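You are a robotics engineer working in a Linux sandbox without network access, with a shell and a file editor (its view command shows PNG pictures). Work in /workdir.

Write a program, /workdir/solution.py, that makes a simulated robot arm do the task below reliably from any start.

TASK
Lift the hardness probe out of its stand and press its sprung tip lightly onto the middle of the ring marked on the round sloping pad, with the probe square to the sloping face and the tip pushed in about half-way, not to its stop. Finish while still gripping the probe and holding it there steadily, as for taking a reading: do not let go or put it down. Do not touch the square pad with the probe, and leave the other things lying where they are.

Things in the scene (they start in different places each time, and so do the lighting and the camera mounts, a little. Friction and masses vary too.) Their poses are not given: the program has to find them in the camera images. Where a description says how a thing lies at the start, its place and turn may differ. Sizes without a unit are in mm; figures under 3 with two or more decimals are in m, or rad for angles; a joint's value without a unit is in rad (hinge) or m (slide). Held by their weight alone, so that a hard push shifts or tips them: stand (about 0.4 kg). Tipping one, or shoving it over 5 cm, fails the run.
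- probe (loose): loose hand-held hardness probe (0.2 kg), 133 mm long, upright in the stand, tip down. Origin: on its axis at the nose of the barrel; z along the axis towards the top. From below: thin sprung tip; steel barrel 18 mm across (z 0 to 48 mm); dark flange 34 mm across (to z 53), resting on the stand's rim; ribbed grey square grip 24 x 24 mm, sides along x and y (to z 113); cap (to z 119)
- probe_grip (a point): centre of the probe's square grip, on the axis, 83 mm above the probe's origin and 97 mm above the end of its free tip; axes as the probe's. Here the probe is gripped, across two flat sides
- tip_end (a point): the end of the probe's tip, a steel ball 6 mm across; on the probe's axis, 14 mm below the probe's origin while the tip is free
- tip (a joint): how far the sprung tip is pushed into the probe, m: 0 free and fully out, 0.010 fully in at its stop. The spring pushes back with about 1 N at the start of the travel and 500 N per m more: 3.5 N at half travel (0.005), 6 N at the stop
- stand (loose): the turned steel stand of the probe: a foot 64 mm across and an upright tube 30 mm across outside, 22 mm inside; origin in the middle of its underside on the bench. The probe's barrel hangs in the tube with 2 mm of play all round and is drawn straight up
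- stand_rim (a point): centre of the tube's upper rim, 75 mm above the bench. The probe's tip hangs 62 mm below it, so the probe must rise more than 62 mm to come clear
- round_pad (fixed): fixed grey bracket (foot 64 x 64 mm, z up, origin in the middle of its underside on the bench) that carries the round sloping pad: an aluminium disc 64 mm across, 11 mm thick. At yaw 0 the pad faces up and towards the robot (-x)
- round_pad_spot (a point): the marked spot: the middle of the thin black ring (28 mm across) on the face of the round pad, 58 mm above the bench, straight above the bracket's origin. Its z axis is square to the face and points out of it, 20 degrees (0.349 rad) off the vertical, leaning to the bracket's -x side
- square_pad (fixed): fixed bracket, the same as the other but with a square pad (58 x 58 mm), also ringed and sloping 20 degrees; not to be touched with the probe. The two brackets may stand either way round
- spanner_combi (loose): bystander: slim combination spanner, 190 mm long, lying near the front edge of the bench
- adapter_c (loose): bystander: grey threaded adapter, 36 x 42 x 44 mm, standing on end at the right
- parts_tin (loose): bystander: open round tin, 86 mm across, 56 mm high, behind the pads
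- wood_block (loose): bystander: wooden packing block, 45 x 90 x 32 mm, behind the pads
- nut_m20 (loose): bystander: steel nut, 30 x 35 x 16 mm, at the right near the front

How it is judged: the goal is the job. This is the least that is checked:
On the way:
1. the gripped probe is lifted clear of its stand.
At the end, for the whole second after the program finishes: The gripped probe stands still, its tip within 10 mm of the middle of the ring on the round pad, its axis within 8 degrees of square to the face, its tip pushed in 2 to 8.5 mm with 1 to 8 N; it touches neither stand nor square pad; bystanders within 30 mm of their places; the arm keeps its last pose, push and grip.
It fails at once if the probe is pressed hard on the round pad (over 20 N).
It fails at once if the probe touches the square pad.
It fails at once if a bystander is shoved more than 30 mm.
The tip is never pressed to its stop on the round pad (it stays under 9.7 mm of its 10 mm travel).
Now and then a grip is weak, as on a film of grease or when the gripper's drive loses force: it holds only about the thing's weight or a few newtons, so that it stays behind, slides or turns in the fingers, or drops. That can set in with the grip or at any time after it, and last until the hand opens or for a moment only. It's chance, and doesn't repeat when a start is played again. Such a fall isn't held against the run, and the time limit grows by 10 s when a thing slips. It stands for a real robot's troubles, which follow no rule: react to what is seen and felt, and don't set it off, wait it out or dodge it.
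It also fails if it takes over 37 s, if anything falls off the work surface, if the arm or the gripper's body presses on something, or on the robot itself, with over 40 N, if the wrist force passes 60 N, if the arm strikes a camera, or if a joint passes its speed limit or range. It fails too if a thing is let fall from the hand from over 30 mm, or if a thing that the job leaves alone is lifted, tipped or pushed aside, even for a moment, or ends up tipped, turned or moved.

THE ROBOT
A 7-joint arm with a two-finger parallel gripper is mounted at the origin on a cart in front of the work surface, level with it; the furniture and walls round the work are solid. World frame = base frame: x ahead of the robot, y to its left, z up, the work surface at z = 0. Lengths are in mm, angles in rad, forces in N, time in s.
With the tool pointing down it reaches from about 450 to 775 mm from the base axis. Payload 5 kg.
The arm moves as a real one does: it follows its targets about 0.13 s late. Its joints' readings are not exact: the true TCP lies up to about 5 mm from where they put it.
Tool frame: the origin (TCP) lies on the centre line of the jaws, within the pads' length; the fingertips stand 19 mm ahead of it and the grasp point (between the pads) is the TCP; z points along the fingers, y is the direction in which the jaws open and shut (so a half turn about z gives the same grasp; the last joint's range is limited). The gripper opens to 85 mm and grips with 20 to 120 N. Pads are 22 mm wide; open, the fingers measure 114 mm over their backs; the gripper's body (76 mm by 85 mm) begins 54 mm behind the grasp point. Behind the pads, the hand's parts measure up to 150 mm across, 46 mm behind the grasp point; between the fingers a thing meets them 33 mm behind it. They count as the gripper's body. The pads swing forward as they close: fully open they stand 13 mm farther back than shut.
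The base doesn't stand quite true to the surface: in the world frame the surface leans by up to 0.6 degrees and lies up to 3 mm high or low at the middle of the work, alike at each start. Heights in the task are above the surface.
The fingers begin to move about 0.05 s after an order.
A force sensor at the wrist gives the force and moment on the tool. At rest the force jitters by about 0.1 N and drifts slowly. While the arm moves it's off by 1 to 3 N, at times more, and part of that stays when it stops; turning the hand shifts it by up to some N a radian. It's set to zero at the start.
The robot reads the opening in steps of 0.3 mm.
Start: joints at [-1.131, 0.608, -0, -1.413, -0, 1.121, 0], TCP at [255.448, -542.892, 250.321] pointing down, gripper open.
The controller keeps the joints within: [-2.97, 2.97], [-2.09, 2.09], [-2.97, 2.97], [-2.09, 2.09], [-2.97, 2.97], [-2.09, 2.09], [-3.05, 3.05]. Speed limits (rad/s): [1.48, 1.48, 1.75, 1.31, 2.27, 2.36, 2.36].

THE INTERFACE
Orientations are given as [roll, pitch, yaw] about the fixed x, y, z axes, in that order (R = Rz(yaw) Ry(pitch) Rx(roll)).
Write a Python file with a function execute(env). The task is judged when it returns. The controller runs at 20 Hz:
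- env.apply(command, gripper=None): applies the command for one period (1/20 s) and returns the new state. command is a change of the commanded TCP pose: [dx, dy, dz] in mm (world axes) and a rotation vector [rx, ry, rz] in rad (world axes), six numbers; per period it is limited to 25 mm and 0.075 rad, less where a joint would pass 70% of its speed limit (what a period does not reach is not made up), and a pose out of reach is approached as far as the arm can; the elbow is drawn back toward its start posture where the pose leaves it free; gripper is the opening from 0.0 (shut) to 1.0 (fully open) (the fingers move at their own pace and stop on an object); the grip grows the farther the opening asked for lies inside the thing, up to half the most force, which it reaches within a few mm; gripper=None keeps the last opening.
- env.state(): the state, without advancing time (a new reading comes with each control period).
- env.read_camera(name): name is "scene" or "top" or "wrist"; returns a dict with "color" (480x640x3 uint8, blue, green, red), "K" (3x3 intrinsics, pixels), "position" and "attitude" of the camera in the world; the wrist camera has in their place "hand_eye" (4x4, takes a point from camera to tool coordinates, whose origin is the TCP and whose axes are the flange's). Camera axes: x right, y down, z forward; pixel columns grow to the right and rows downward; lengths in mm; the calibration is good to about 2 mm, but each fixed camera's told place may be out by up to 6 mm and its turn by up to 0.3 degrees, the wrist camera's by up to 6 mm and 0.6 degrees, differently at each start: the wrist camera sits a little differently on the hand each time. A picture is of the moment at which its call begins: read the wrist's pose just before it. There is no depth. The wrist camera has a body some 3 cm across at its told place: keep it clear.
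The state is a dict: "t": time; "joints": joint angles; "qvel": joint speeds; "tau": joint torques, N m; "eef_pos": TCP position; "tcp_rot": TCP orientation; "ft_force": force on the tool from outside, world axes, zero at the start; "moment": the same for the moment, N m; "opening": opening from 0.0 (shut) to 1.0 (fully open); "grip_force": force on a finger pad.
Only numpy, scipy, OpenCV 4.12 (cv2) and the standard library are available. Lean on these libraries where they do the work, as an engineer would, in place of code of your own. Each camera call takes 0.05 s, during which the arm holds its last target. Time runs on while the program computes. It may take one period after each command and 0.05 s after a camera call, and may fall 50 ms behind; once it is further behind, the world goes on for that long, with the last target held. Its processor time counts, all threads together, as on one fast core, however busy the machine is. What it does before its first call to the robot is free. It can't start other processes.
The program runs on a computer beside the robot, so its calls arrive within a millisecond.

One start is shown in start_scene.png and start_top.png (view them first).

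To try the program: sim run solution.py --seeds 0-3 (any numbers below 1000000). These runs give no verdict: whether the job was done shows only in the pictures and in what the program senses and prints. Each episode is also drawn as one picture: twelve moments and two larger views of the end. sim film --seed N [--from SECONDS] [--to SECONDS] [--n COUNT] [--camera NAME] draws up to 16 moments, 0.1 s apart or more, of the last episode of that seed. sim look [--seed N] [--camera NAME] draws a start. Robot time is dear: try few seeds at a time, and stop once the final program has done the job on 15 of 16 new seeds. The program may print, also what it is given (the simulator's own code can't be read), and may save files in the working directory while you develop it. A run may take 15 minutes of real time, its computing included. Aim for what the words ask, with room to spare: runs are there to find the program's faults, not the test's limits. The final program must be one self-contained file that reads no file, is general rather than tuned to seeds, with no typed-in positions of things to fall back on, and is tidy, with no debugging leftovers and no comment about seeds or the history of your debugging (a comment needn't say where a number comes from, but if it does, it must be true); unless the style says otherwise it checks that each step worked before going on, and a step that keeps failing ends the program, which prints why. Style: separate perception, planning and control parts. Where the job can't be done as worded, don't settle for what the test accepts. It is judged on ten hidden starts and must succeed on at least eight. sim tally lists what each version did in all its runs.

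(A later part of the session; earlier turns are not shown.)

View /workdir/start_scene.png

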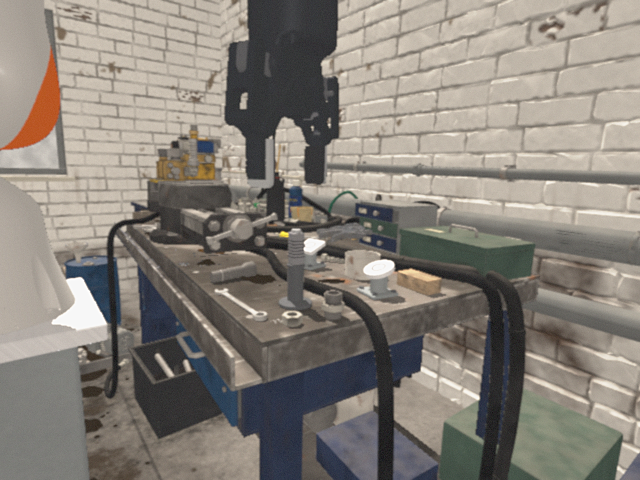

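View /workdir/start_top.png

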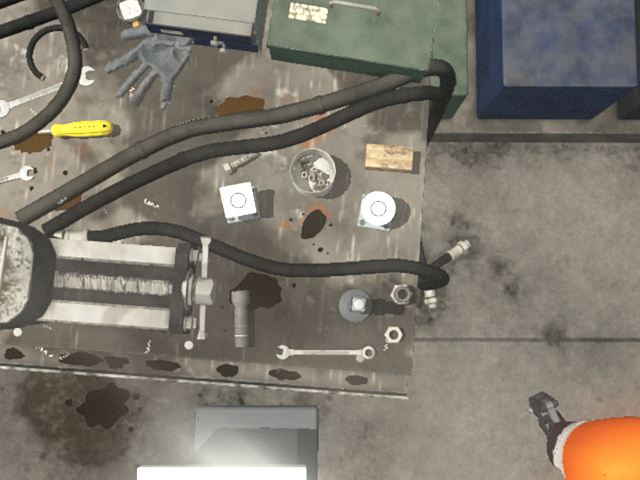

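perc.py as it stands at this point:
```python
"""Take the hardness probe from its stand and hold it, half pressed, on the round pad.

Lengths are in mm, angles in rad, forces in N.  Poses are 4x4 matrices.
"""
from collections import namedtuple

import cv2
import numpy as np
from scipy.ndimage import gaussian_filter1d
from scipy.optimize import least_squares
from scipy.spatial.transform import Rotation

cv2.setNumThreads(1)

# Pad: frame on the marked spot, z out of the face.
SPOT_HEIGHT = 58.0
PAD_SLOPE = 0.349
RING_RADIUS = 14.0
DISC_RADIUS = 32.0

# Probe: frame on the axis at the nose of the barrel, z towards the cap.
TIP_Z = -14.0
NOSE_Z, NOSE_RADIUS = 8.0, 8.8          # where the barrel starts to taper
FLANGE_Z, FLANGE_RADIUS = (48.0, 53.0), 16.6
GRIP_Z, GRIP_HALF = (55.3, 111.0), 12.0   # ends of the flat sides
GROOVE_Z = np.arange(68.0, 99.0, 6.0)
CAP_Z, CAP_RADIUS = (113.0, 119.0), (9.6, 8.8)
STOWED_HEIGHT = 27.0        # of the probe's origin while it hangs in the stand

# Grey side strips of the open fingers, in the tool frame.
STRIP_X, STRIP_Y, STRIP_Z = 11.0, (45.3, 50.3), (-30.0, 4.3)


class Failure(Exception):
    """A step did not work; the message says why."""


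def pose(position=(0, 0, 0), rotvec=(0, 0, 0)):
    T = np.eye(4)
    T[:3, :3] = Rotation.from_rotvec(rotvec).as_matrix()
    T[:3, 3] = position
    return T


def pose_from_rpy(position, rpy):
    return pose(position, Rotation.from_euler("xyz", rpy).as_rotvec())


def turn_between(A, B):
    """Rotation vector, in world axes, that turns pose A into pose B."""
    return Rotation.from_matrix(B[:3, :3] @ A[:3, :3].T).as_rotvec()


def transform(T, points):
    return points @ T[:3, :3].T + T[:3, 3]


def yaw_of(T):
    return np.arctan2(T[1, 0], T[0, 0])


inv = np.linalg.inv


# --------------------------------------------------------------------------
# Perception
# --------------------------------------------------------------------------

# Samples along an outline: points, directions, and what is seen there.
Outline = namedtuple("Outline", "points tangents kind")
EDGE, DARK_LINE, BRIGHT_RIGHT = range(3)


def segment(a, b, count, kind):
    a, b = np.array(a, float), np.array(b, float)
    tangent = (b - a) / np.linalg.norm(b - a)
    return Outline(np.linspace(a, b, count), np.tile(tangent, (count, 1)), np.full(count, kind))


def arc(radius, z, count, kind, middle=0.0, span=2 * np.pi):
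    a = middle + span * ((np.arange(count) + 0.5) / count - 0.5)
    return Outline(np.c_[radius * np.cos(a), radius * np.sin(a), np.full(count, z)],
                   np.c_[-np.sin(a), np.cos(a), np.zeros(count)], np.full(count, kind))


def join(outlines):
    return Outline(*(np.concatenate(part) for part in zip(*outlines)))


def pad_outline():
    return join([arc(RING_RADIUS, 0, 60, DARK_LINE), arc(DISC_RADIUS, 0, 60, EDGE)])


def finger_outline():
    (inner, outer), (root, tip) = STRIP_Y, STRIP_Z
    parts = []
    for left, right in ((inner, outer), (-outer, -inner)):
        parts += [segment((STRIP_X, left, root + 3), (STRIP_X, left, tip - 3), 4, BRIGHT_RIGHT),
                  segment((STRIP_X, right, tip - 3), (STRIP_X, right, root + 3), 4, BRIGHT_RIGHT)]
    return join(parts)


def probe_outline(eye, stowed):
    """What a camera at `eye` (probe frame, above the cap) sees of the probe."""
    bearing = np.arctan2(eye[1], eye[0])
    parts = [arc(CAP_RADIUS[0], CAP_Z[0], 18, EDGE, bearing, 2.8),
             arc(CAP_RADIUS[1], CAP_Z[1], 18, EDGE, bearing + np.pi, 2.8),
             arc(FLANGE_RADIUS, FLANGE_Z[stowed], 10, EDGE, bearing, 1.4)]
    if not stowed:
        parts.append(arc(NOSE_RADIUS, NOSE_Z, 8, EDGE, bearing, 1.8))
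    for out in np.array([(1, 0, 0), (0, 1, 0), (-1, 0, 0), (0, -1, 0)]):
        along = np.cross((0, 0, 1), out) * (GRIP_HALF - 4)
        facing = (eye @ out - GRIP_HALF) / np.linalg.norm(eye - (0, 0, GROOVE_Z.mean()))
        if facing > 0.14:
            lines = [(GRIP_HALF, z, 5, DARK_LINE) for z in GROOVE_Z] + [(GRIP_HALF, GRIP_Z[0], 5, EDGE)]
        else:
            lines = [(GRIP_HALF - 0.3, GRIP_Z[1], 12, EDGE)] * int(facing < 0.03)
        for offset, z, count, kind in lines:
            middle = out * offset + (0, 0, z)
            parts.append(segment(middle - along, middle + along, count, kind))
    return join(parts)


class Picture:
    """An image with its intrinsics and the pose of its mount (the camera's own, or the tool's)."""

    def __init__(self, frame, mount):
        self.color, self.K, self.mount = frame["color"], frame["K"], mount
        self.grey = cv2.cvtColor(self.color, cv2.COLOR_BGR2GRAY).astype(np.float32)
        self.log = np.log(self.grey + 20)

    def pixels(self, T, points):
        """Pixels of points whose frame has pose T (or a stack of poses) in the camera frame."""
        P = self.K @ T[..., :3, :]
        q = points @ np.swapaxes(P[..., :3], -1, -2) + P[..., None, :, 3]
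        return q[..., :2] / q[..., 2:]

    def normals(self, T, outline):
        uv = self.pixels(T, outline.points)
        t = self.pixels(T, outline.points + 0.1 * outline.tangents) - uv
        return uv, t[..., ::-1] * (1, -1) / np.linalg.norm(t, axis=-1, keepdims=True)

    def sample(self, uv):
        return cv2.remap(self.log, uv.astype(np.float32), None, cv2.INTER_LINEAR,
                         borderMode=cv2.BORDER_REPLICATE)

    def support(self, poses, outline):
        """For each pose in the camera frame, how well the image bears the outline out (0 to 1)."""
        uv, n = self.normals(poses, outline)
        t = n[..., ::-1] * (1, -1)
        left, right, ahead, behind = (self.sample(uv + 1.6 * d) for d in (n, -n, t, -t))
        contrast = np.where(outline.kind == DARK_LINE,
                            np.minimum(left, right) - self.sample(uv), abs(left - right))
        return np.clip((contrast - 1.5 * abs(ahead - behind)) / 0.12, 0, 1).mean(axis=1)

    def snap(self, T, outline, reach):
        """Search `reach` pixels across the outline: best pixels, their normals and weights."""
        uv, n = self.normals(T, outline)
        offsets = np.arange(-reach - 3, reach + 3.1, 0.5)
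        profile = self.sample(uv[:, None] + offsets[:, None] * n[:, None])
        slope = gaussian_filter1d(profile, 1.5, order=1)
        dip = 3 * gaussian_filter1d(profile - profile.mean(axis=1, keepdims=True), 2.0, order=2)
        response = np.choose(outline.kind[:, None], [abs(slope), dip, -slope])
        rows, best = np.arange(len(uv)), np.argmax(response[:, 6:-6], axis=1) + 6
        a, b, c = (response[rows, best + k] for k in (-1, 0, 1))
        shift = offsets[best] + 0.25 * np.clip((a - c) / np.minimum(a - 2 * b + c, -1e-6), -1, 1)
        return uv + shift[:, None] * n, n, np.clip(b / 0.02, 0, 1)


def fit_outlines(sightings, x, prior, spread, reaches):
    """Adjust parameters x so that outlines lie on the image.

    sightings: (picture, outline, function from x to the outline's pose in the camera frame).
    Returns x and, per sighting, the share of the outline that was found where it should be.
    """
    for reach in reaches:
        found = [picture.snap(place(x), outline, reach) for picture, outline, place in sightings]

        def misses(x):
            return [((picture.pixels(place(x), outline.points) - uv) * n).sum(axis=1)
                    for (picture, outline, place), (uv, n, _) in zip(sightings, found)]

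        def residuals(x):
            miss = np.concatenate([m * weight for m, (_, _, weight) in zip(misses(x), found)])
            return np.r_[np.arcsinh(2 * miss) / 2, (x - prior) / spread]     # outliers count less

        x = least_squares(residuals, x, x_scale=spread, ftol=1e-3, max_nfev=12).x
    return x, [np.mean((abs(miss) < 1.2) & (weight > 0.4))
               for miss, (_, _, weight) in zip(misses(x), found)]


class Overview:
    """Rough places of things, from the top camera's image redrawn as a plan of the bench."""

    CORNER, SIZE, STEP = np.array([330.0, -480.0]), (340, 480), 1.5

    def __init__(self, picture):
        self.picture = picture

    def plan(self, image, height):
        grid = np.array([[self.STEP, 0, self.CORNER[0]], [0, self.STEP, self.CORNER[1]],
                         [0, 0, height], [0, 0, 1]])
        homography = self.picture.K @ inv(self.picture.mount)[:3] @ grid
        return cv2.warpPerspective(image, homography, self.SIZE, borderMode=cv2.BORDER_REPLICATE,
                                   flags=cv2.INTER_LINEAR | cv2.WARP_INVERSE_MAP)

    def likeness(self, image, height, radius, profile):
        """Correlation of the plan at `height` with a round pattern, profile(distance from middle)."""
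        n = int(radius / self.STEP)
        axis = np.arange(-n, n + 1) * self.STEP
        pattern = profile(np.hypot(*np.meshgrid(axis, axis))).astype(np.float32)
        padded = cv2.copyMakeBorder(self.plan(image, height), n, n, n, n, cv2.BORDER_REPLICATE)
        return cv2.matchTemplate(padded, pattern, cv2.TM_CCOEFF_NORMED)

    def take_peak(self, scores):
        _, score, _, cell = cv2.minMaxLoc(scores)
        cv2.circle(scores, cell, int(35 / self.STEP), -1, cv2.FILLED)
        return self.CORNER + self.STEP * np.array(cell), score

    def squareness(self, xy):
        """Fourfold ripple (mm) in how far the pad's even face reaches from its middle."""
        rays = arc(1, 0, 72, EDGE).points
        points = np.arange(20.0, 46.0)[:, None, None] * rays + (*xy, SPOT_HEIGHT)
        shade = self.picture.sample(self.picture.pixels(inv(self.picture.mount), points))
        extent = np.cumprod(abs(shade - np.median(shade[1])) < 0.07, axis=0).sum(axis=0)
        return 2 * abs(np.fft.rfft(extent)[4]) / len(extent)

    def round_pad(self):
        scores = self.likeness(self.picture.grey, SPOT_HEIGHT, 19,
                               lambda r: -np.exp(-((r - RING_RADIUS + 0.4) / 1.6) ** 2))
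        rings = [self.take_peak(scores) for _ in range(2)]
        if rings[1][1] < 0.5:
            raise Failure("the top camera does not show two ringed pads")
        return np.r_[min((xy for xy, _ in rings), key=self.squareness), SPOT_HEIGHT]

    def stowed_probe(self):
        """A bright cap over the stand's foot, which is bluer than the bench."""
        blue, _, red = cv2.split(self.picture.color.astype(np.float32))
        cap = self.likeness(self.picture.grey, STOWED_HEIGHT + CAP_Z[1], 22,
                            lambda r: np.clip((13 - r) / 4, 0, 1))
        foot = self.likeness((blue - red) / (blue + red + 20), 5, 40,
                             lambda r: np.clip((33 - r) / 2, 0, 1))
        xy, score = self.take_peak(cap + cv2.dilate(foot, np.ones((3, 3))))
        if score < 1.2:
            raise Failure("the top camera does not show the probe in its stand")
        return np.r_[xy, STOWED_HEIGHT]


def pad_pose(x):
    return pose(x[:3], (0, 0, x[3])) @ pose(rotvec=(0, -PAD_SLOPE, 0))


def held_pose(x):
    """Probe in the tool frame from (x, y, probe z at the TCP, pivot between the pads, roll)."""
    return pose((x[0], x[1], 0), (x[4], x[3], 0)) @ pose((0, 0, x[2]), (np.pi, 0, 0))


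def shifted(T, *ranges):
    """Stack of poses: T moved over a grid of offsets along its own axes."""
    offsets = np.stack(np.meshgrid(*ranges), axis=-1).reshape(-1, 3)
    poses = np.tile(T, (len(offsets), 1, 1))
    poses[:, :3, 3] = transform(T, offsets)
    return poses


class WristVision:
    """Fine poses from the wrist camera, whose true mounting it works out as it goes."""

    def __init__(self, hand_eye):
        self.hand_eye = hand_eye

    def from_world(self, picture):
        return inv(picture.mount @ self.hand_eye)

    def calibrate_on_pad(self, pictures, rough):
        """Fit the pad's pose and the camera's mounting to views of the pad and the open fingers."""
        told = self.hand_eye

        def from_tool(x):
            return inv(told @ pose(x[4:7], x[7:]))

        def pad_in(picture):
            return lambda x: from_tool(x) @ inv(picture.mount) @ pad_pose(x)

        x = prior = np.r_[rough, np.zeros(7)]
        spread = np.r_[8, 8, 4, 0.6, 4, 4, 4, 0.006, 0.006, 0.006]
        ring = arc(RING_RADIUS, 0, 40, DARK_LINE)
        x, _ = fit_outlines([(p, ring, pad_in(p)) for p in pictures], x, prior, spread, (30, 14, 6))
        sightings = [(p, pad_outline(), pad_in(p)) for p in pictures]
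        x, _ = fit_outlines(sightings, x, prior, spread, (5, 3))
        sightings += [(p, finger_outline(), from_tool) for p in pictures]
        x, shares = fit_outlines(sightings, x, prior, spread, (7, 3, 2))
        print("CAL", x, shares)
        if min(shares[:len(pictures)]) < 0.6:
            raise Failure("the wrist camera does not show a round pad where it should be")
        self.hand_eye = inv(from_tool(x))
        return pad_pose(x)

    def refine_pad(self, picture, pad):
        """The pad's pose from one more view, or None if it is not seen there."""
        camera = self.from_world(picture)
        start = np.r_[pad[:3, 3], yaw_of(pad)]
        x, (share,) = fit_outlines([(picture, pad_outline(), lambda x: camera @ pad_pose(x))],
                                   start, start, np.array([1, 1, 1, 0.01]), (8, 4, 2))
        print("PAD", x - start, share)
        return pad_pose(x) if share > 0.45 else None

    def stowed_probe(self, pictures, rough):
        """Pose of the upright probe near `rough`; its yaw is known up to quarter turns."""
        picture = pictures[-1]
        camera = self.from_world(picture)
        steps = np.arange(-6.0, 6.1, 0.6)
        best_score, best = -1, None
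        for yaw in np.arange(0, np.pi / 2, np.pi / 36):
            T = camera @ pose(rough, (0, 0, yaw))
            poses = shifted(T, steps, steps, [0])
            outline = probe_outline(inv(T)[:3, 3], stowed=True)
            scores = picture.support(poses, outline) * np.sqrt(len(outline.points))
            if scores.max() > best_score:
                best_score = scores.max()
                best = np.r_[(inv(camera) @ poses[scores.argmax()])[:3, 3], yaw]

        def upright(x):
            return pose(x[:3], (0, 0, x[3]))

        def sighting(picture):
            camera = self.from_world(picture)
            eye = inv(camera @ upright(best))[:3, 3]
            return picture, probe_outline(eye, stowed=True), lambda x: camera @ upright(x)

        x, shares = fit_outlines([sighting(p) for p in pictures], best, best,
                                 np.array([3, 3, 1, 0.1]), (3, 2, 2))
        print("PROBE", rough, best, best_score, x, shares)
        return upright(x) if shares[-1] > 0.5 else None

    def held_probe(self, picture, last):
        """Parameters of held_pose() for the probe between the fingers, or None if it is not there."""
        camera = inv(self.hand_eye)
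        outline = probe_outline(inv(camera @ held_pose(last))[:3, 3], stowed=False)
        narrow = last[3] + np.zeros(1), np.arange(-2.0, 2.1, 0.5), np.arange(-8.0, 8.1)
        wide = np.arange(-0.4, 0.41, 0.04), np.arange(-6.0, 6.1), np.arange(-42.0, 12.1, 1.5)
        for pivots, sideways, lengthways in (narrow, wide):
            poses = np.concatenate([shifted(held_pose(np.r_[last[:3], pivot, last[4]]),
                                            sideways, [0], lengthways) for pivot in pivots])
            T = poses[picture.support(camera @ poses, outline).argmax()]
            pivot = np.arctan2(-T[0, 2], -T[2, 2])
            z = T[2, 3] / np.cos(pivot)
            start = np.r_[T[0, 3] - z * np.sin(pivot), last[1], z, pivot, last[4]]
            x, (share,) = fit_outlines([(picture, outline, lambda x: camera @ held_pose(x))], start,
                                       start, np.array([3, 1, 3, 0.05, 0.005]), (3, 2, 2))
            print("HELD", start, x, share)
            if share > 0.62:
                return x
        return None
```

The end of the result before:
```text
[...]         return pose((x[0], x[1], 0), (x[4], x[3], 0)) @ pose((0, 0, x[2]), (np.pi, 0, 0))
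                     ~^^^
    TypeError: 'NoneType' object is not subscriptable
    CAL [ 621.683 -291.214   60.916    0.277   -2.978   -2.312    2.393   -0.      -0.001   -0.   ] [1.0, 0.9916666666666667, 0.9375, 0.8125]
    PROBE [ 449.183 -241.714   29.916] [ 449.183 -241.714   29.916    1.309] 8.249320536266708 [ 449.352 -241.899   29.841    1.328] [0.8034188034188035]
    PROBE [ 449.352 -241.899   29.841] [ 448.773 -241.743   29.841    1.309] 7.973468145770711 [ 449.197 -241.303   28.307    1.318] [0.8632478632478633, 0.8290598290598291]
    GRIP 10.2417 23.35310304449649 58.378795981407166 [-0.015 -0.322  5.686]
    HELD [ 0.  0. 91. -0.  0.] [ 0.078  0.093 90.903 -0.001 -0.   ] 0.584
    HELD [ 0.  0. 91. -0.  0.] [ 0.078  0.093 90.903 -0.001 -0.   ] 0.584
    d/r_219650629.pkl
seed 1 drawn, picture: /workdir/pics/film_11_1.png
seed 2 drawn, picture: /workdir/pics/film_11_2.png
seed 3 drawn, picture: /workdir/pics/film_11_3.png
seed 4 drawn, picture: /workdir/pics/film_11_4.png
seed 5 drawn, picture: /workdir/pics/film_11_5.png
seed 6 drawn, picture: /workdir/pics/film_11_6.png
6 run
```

```bash
cd /workdir; cat > c.py <<'E'
from perc import *
import perc
import pickle,glob,sys
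np.set_printoptions(precision=3,suppress=True,linewidth=220,legacy='1.25')
def load(f):
    log,pics=pickle.load(open(f,'rb'))
    top=[c for n,s,c in pics if n=='top'][0]
    W=[(s,c) for n,s,c in pics if n=='wrist'][1:]
    P=[Picture(c,pose_from_rpy(s['eef_pos'],s['tcp_rot'])) for s,c in W]
    for p,(s,c) in zip(P,W):p.s=s
    o=Overview(Picture(top,pose_from_rpy(top['position'],top['attitude'])));spot=o.round_pad()
    w=WristVision(W[0][1]['hand_eye']);pad=w.calibrate_on_pad(P[:2],spot)
    pr=w.stowed_probe(P[2:3],o.stowed_probe()+pad[:3,3]-spot);pr=w.stowed_probe(P[2:4],pr[:3,3])
    return w,P,pad,pr,log
def over(p,T,o,s=4,h=200,wd=110):
    uv=p.pixels(T,o.points);c=((uv.max(0)+uv.min(0))//2-[wd//2,h//2]).astype(int)
    im=cv2.resize(p.color[c[1]:c[1]+h,c[0]:c[0]+wd],None,fx=s,fy=s,interpolation=cv2.INTER_CUBIC)
    t,n,wt=p.snap(T,o,2);ok=(abs(((uv-t)*n).sum(1))<1.2)
    for q,k,ww in zip(uv,ok,wt):cv2.circle(im,tuple(((q-c+.5)*s).astype(int)),1,(255,0,0) if ww<.4 else (0,255,0) if k else (0,0,255),-1)
    return im
if __name__=='__main__':
  O=[]
  for f in sorted(glob.glob('d/r_*')):
    w,P,pad,pr,log=load(f)
    T=inv(w.hand_eye)@held_pose([0,0,91,0,0])
    O.append(over(P[-1],T,probe_outline(inv(T)[:3,3],False),3,200,106))
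    O.append(over(P[4],T,probe_outline(inv(T)[:3,3],False),3,200,106))
  cv2.imwrite('m.png',np.vstack([np.hstack(O[0::2]),np.hstack(O[1::2])]))
E
python3 c.py >/dev/null
```

View /workdir/m.png

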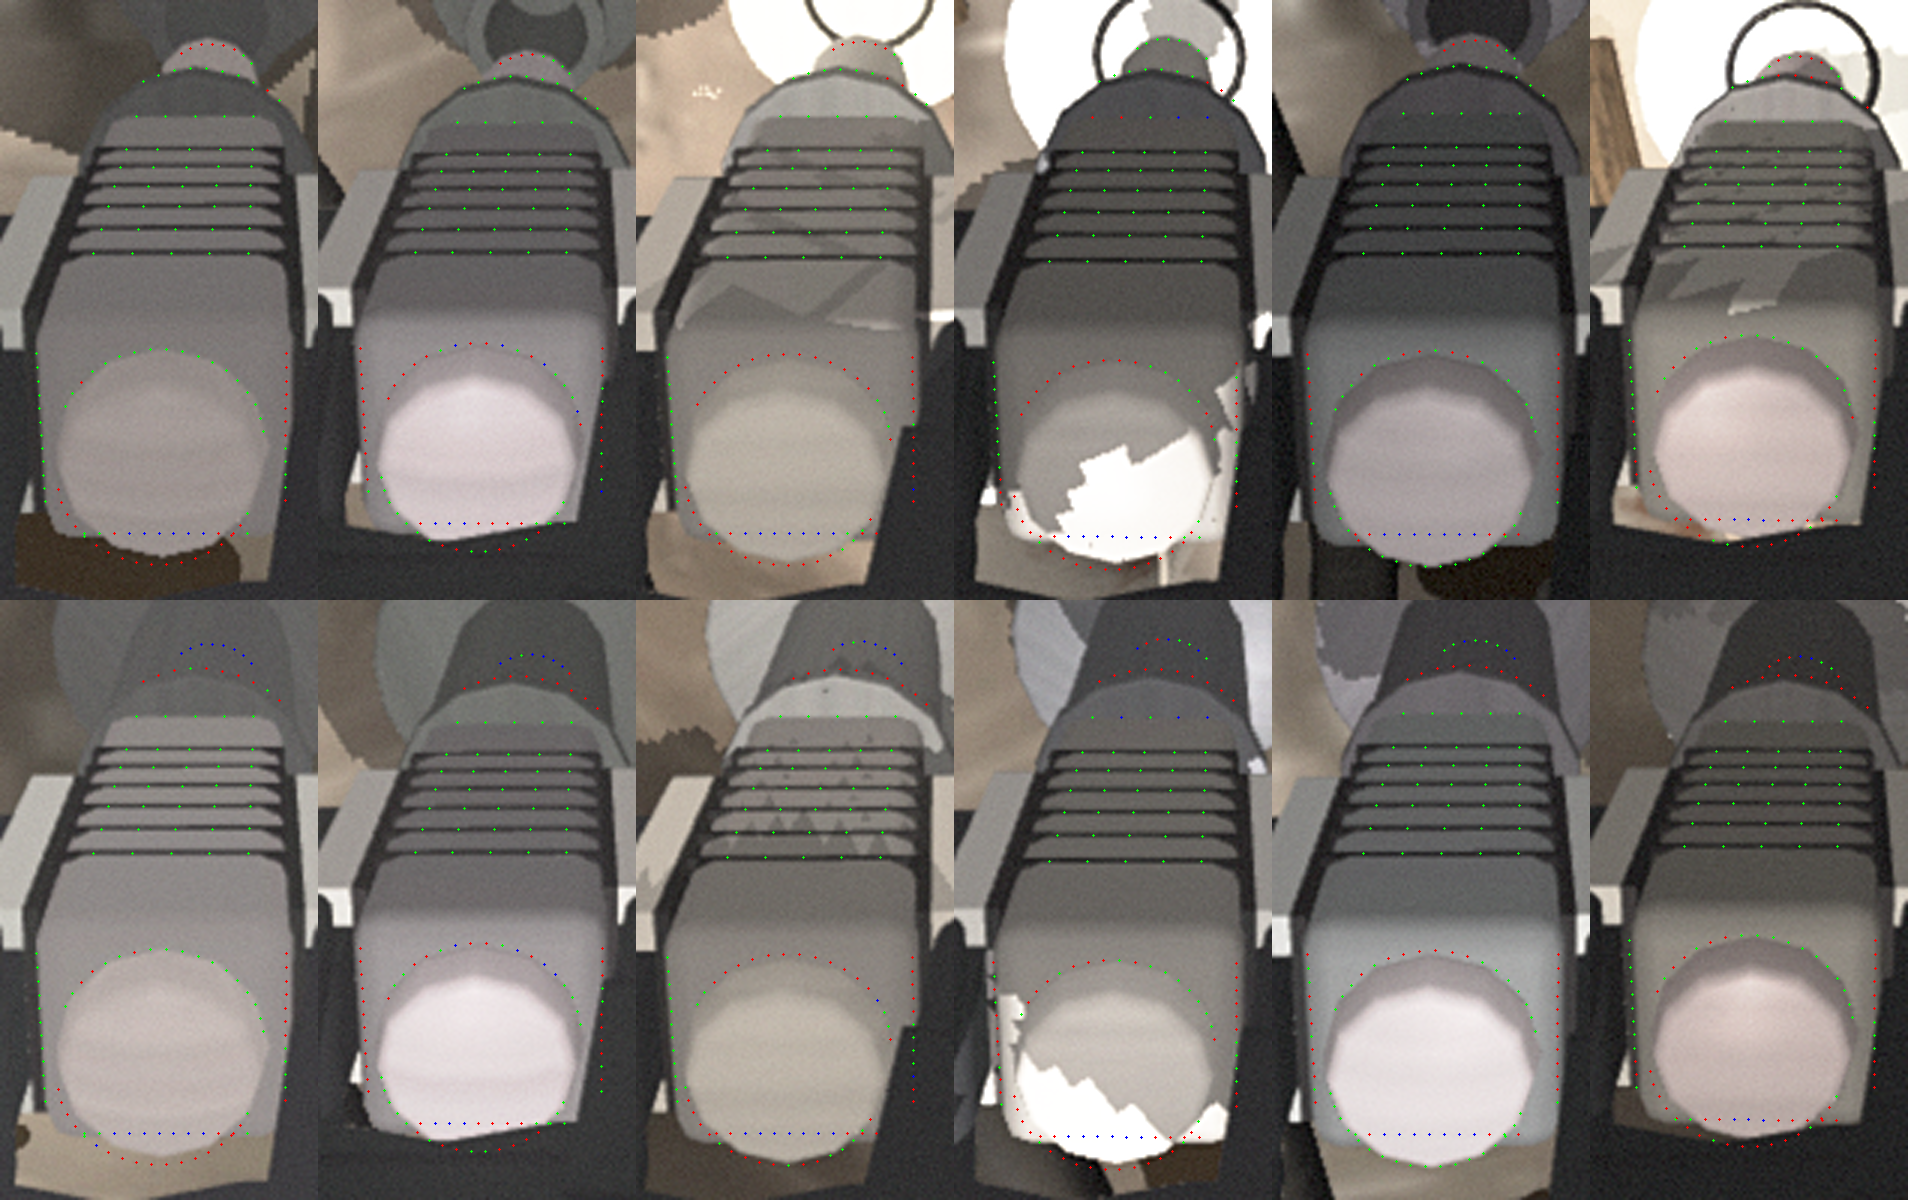

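```bash
cd /workdir; python3 - <<'E'
s=open('perc.py').read()
s=s.replace('''def join(''','''def facets(radius, z, count, middle, span):
    """Edge of a turned part of the probe, which shows twelve flats; radius is to their corners."""
    points = arc(1, 0, count, EDGE, middle, span).points
    flat = (np.floor(np.arctan2(points[:, 1], points[:, 0]) / (np.pi / 6)) + 0.5) * np.pi / 6
    out = np.c_[np.cos(flat), np.sin(flat), np.zeros(count)]
    points *= radius * np.cos(np.pi / 12) / (points * out).sum(axis=1, keepdims=True)
    return Outline(points + (0, 0, z), np.cross((0, 0, 1), out), np.full(count, EDGE))


def join(''',1)
a=s.index("def probe_outline");b=s.index("class Picture")
s=s[:a]+'''def grip_line(out, offset, z, count, kind):
    """A line across the side of the grip that faces `out`."""
    middle, along = np.multiply(out, offset) + (0, 0, z), np.cross((0, 0, 1), out) * (GRIP_HALF - 4)
    return segment(middle - along, middle + along, count, kind)


def grooved_side(out):
    return ([grip_line(out, GRIP_HALF, z, 6, DARK_LINE) for z in GROOVE_Z]
            + [grip_line(out, GRIP_HALF, GRIP_Z[0], 5, EDGE)])


def stowed_outline(eye):
    """What a camera at `eye` (probe frame, above the cap) sees of the probe in its stand."""
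    bearing = np.arctan2(eye[1], eye[0])
    parts = [facets(CAP_RADIUS[0], CAP_Z[0], 14, bearing, 2.8),
             facets(CAP_RADIUS[1], CAP_Z[1], 24, bearing, 2 * np.pi),
             facets(FLANGE_RADIUS, FLANGE_Z[1], 10, bearing, 1.4)]
    for out in ((1, 0, 0), (0, 1, 0), (-1, 0, 0), (0, -1, 0)):
        facing = (eye @ out - GRIP_HALF) / np.linalg.norm(eye - (0, 0, GROOVE_Z.mean()))
        if facing > 0.14:
            parts += grooved_side(out)
        elif facing < 0.03:
            parts.append(grip_line(out, GRIP_HALF - 0.3, GRIP_Z[1], 12, EDGE))
    return join(parts)


def held_outline():
    """What the fingers and the palm leave in view of a held probe, its +x side to the camera."""
    return join(grooved_side((1, 0, 0)) + [
        facets(CAP_RADIUS[0], CAP_Z[0], 12, 0, np.pi),
        facets(CAP_RADIUS[1], CAP_Z[1], 16, 0, 4 * np.pi / 3),
        facets(FLANGE_RADIUS, FLANGE_Z[0], 12, 0, 2 * np.pi / 3),
        facets(NOSE_RADIUS, NOSE_Z, 8, 0, 2 * np.pi / 3)])


'''+s[b:]
s=s.replace("probe_outline(inv(T)[:3, 3], stowed=True)","stowed_outline(inv(T)[:3, 3])").replace("probe_outline(eye, stowed=True)","stowed_outline(eye)").replace("probe_outline(inv(camera @ held_pose(last))[:3, 3], stowed=False)","held_outline()")
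s=s.replace("(9.6, 8.8)","(10.0, 9.0)").replace("53.0), 16.6","53.0), 17.0").replace("8.0, 8.8 ","6.0, 9.0 ")
open('perc.py','w').write(s)
E
cat > e.py <<'E'
from c import *
import io,contextlib
O=[]
for f in sorted(glob.glob('d/r_*')):
    with contextlib.redirect_stdout(io.StringIO()):w,P,pad,pr,log=load(f)
    cam=inv(w.hand_eye);o=held_outline()
    for p in P[5:]:
        x0=np.array([0,0,91.,0,0])
        x,sh=fit_outlines([(p,o,lambda x:cam@held_pose(x))],x0,x0,np.array([3,1,3,.05,.005]),(4,3,2,2))
        T=cam@held_pose(x);uv=p.pixels(T,o.points);t,n,wt=p.snap(T,o,3);m=((t-uv)*n).sum(1)
        print(x,round(sh[0],2),np.array([np.median(k) for k in np.split(m,[36,41,53,69,81])]))
    print()
    O.append(over(p,T,o,3,200,106))
    T=w.from_world(P[3])@pr;O.append(over(P[3],T,stowed_outline(inv(T)[:3,3]),3,200,106))
cv2.imwrite('m.png',np.vstack([np.hstack(O[0::2]),np.hstack(O[1::2])]))
E
python3 e.py
```

View /workdir/m.png

```text
[-0.632  0.037 92.694  0.005  0.004] 0.76 [-0.103  0.417  1.449 -1.809  0.411 -0.219]

[-0.053 -0.124 91.437 -0.     0.004] 0.8 [ 0.053  0.368  1.903 -1.286 -0.012 -0.121]

[-0.08   0.339 91.291  0.006  0.004] 0.69 [-0.039  0.498  2.188 -1.733  2.523 -0.548]
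[-0.191  0.194 91.62   0.006  0.006] 0.74 [ 0.024  0.441  2.536 -1.816  0.072 -0.039]
[-0.066  0.27  91.368  0.004  0.007] 0.75 [ 0.06   0.434  2.627 -1.546  0.095 -0.064]

[ 0.787 -0.247 89.584 -0.007  0.001] 0.71 [ 0.009 -2.076  1.092 -2.479  0.223 -0.398]
[-0.915  0.015 93.296 -0.002  0.003] 0.72 [-0.025 -1.663  3.206 -0.799 -0.075  0.058]
[-0.891 -0.006 93.301 -0.003  0.003] 0.73 [ 0.051 -2.709  3.212 -0.746 -0.156  0.042]
[-0.852 -0.023 93.192 -0.003  0.003] 0.75 [ 0.049  1.544  2.872 -1.193 -0.014  0.042]
[-1.001 -0.024 93.457 -0.     0.003] 0.78 [ 0.055 -1.132  2.561 -1.321  0.121 -0.004]

[-0.185 -0.12  91.596  0.006  0.005] 0.79 [-0.038  0.906  1.431 -1.498 -0.05   0.031]

[-1.101  0.082 93.884  0.011  0.001] 0.78 [-0.059  0.609  1.409 -0.715  0.443 -0.194]
[-0.886  0.103 93.573  0.005  0.003] 0.82 [-0.093  0.239  1.82  -0.568  0.106  0.173]
[-0.884  0.072 93.576  0.005  0.003] 0.79 [-0.047  0.303  1.772 -0.3   -0.176  0.181]
[-1.005  0.063 93.896  0.006  0.002] 0.8 [-0.054  0.339  1.749 -0.607  0.03   0.08 ]
[-0.95   0.06  93.692  0.007  0.002] 0.78 [-0.076  0.333  1.417 -0.407  0.1    0.183]
```

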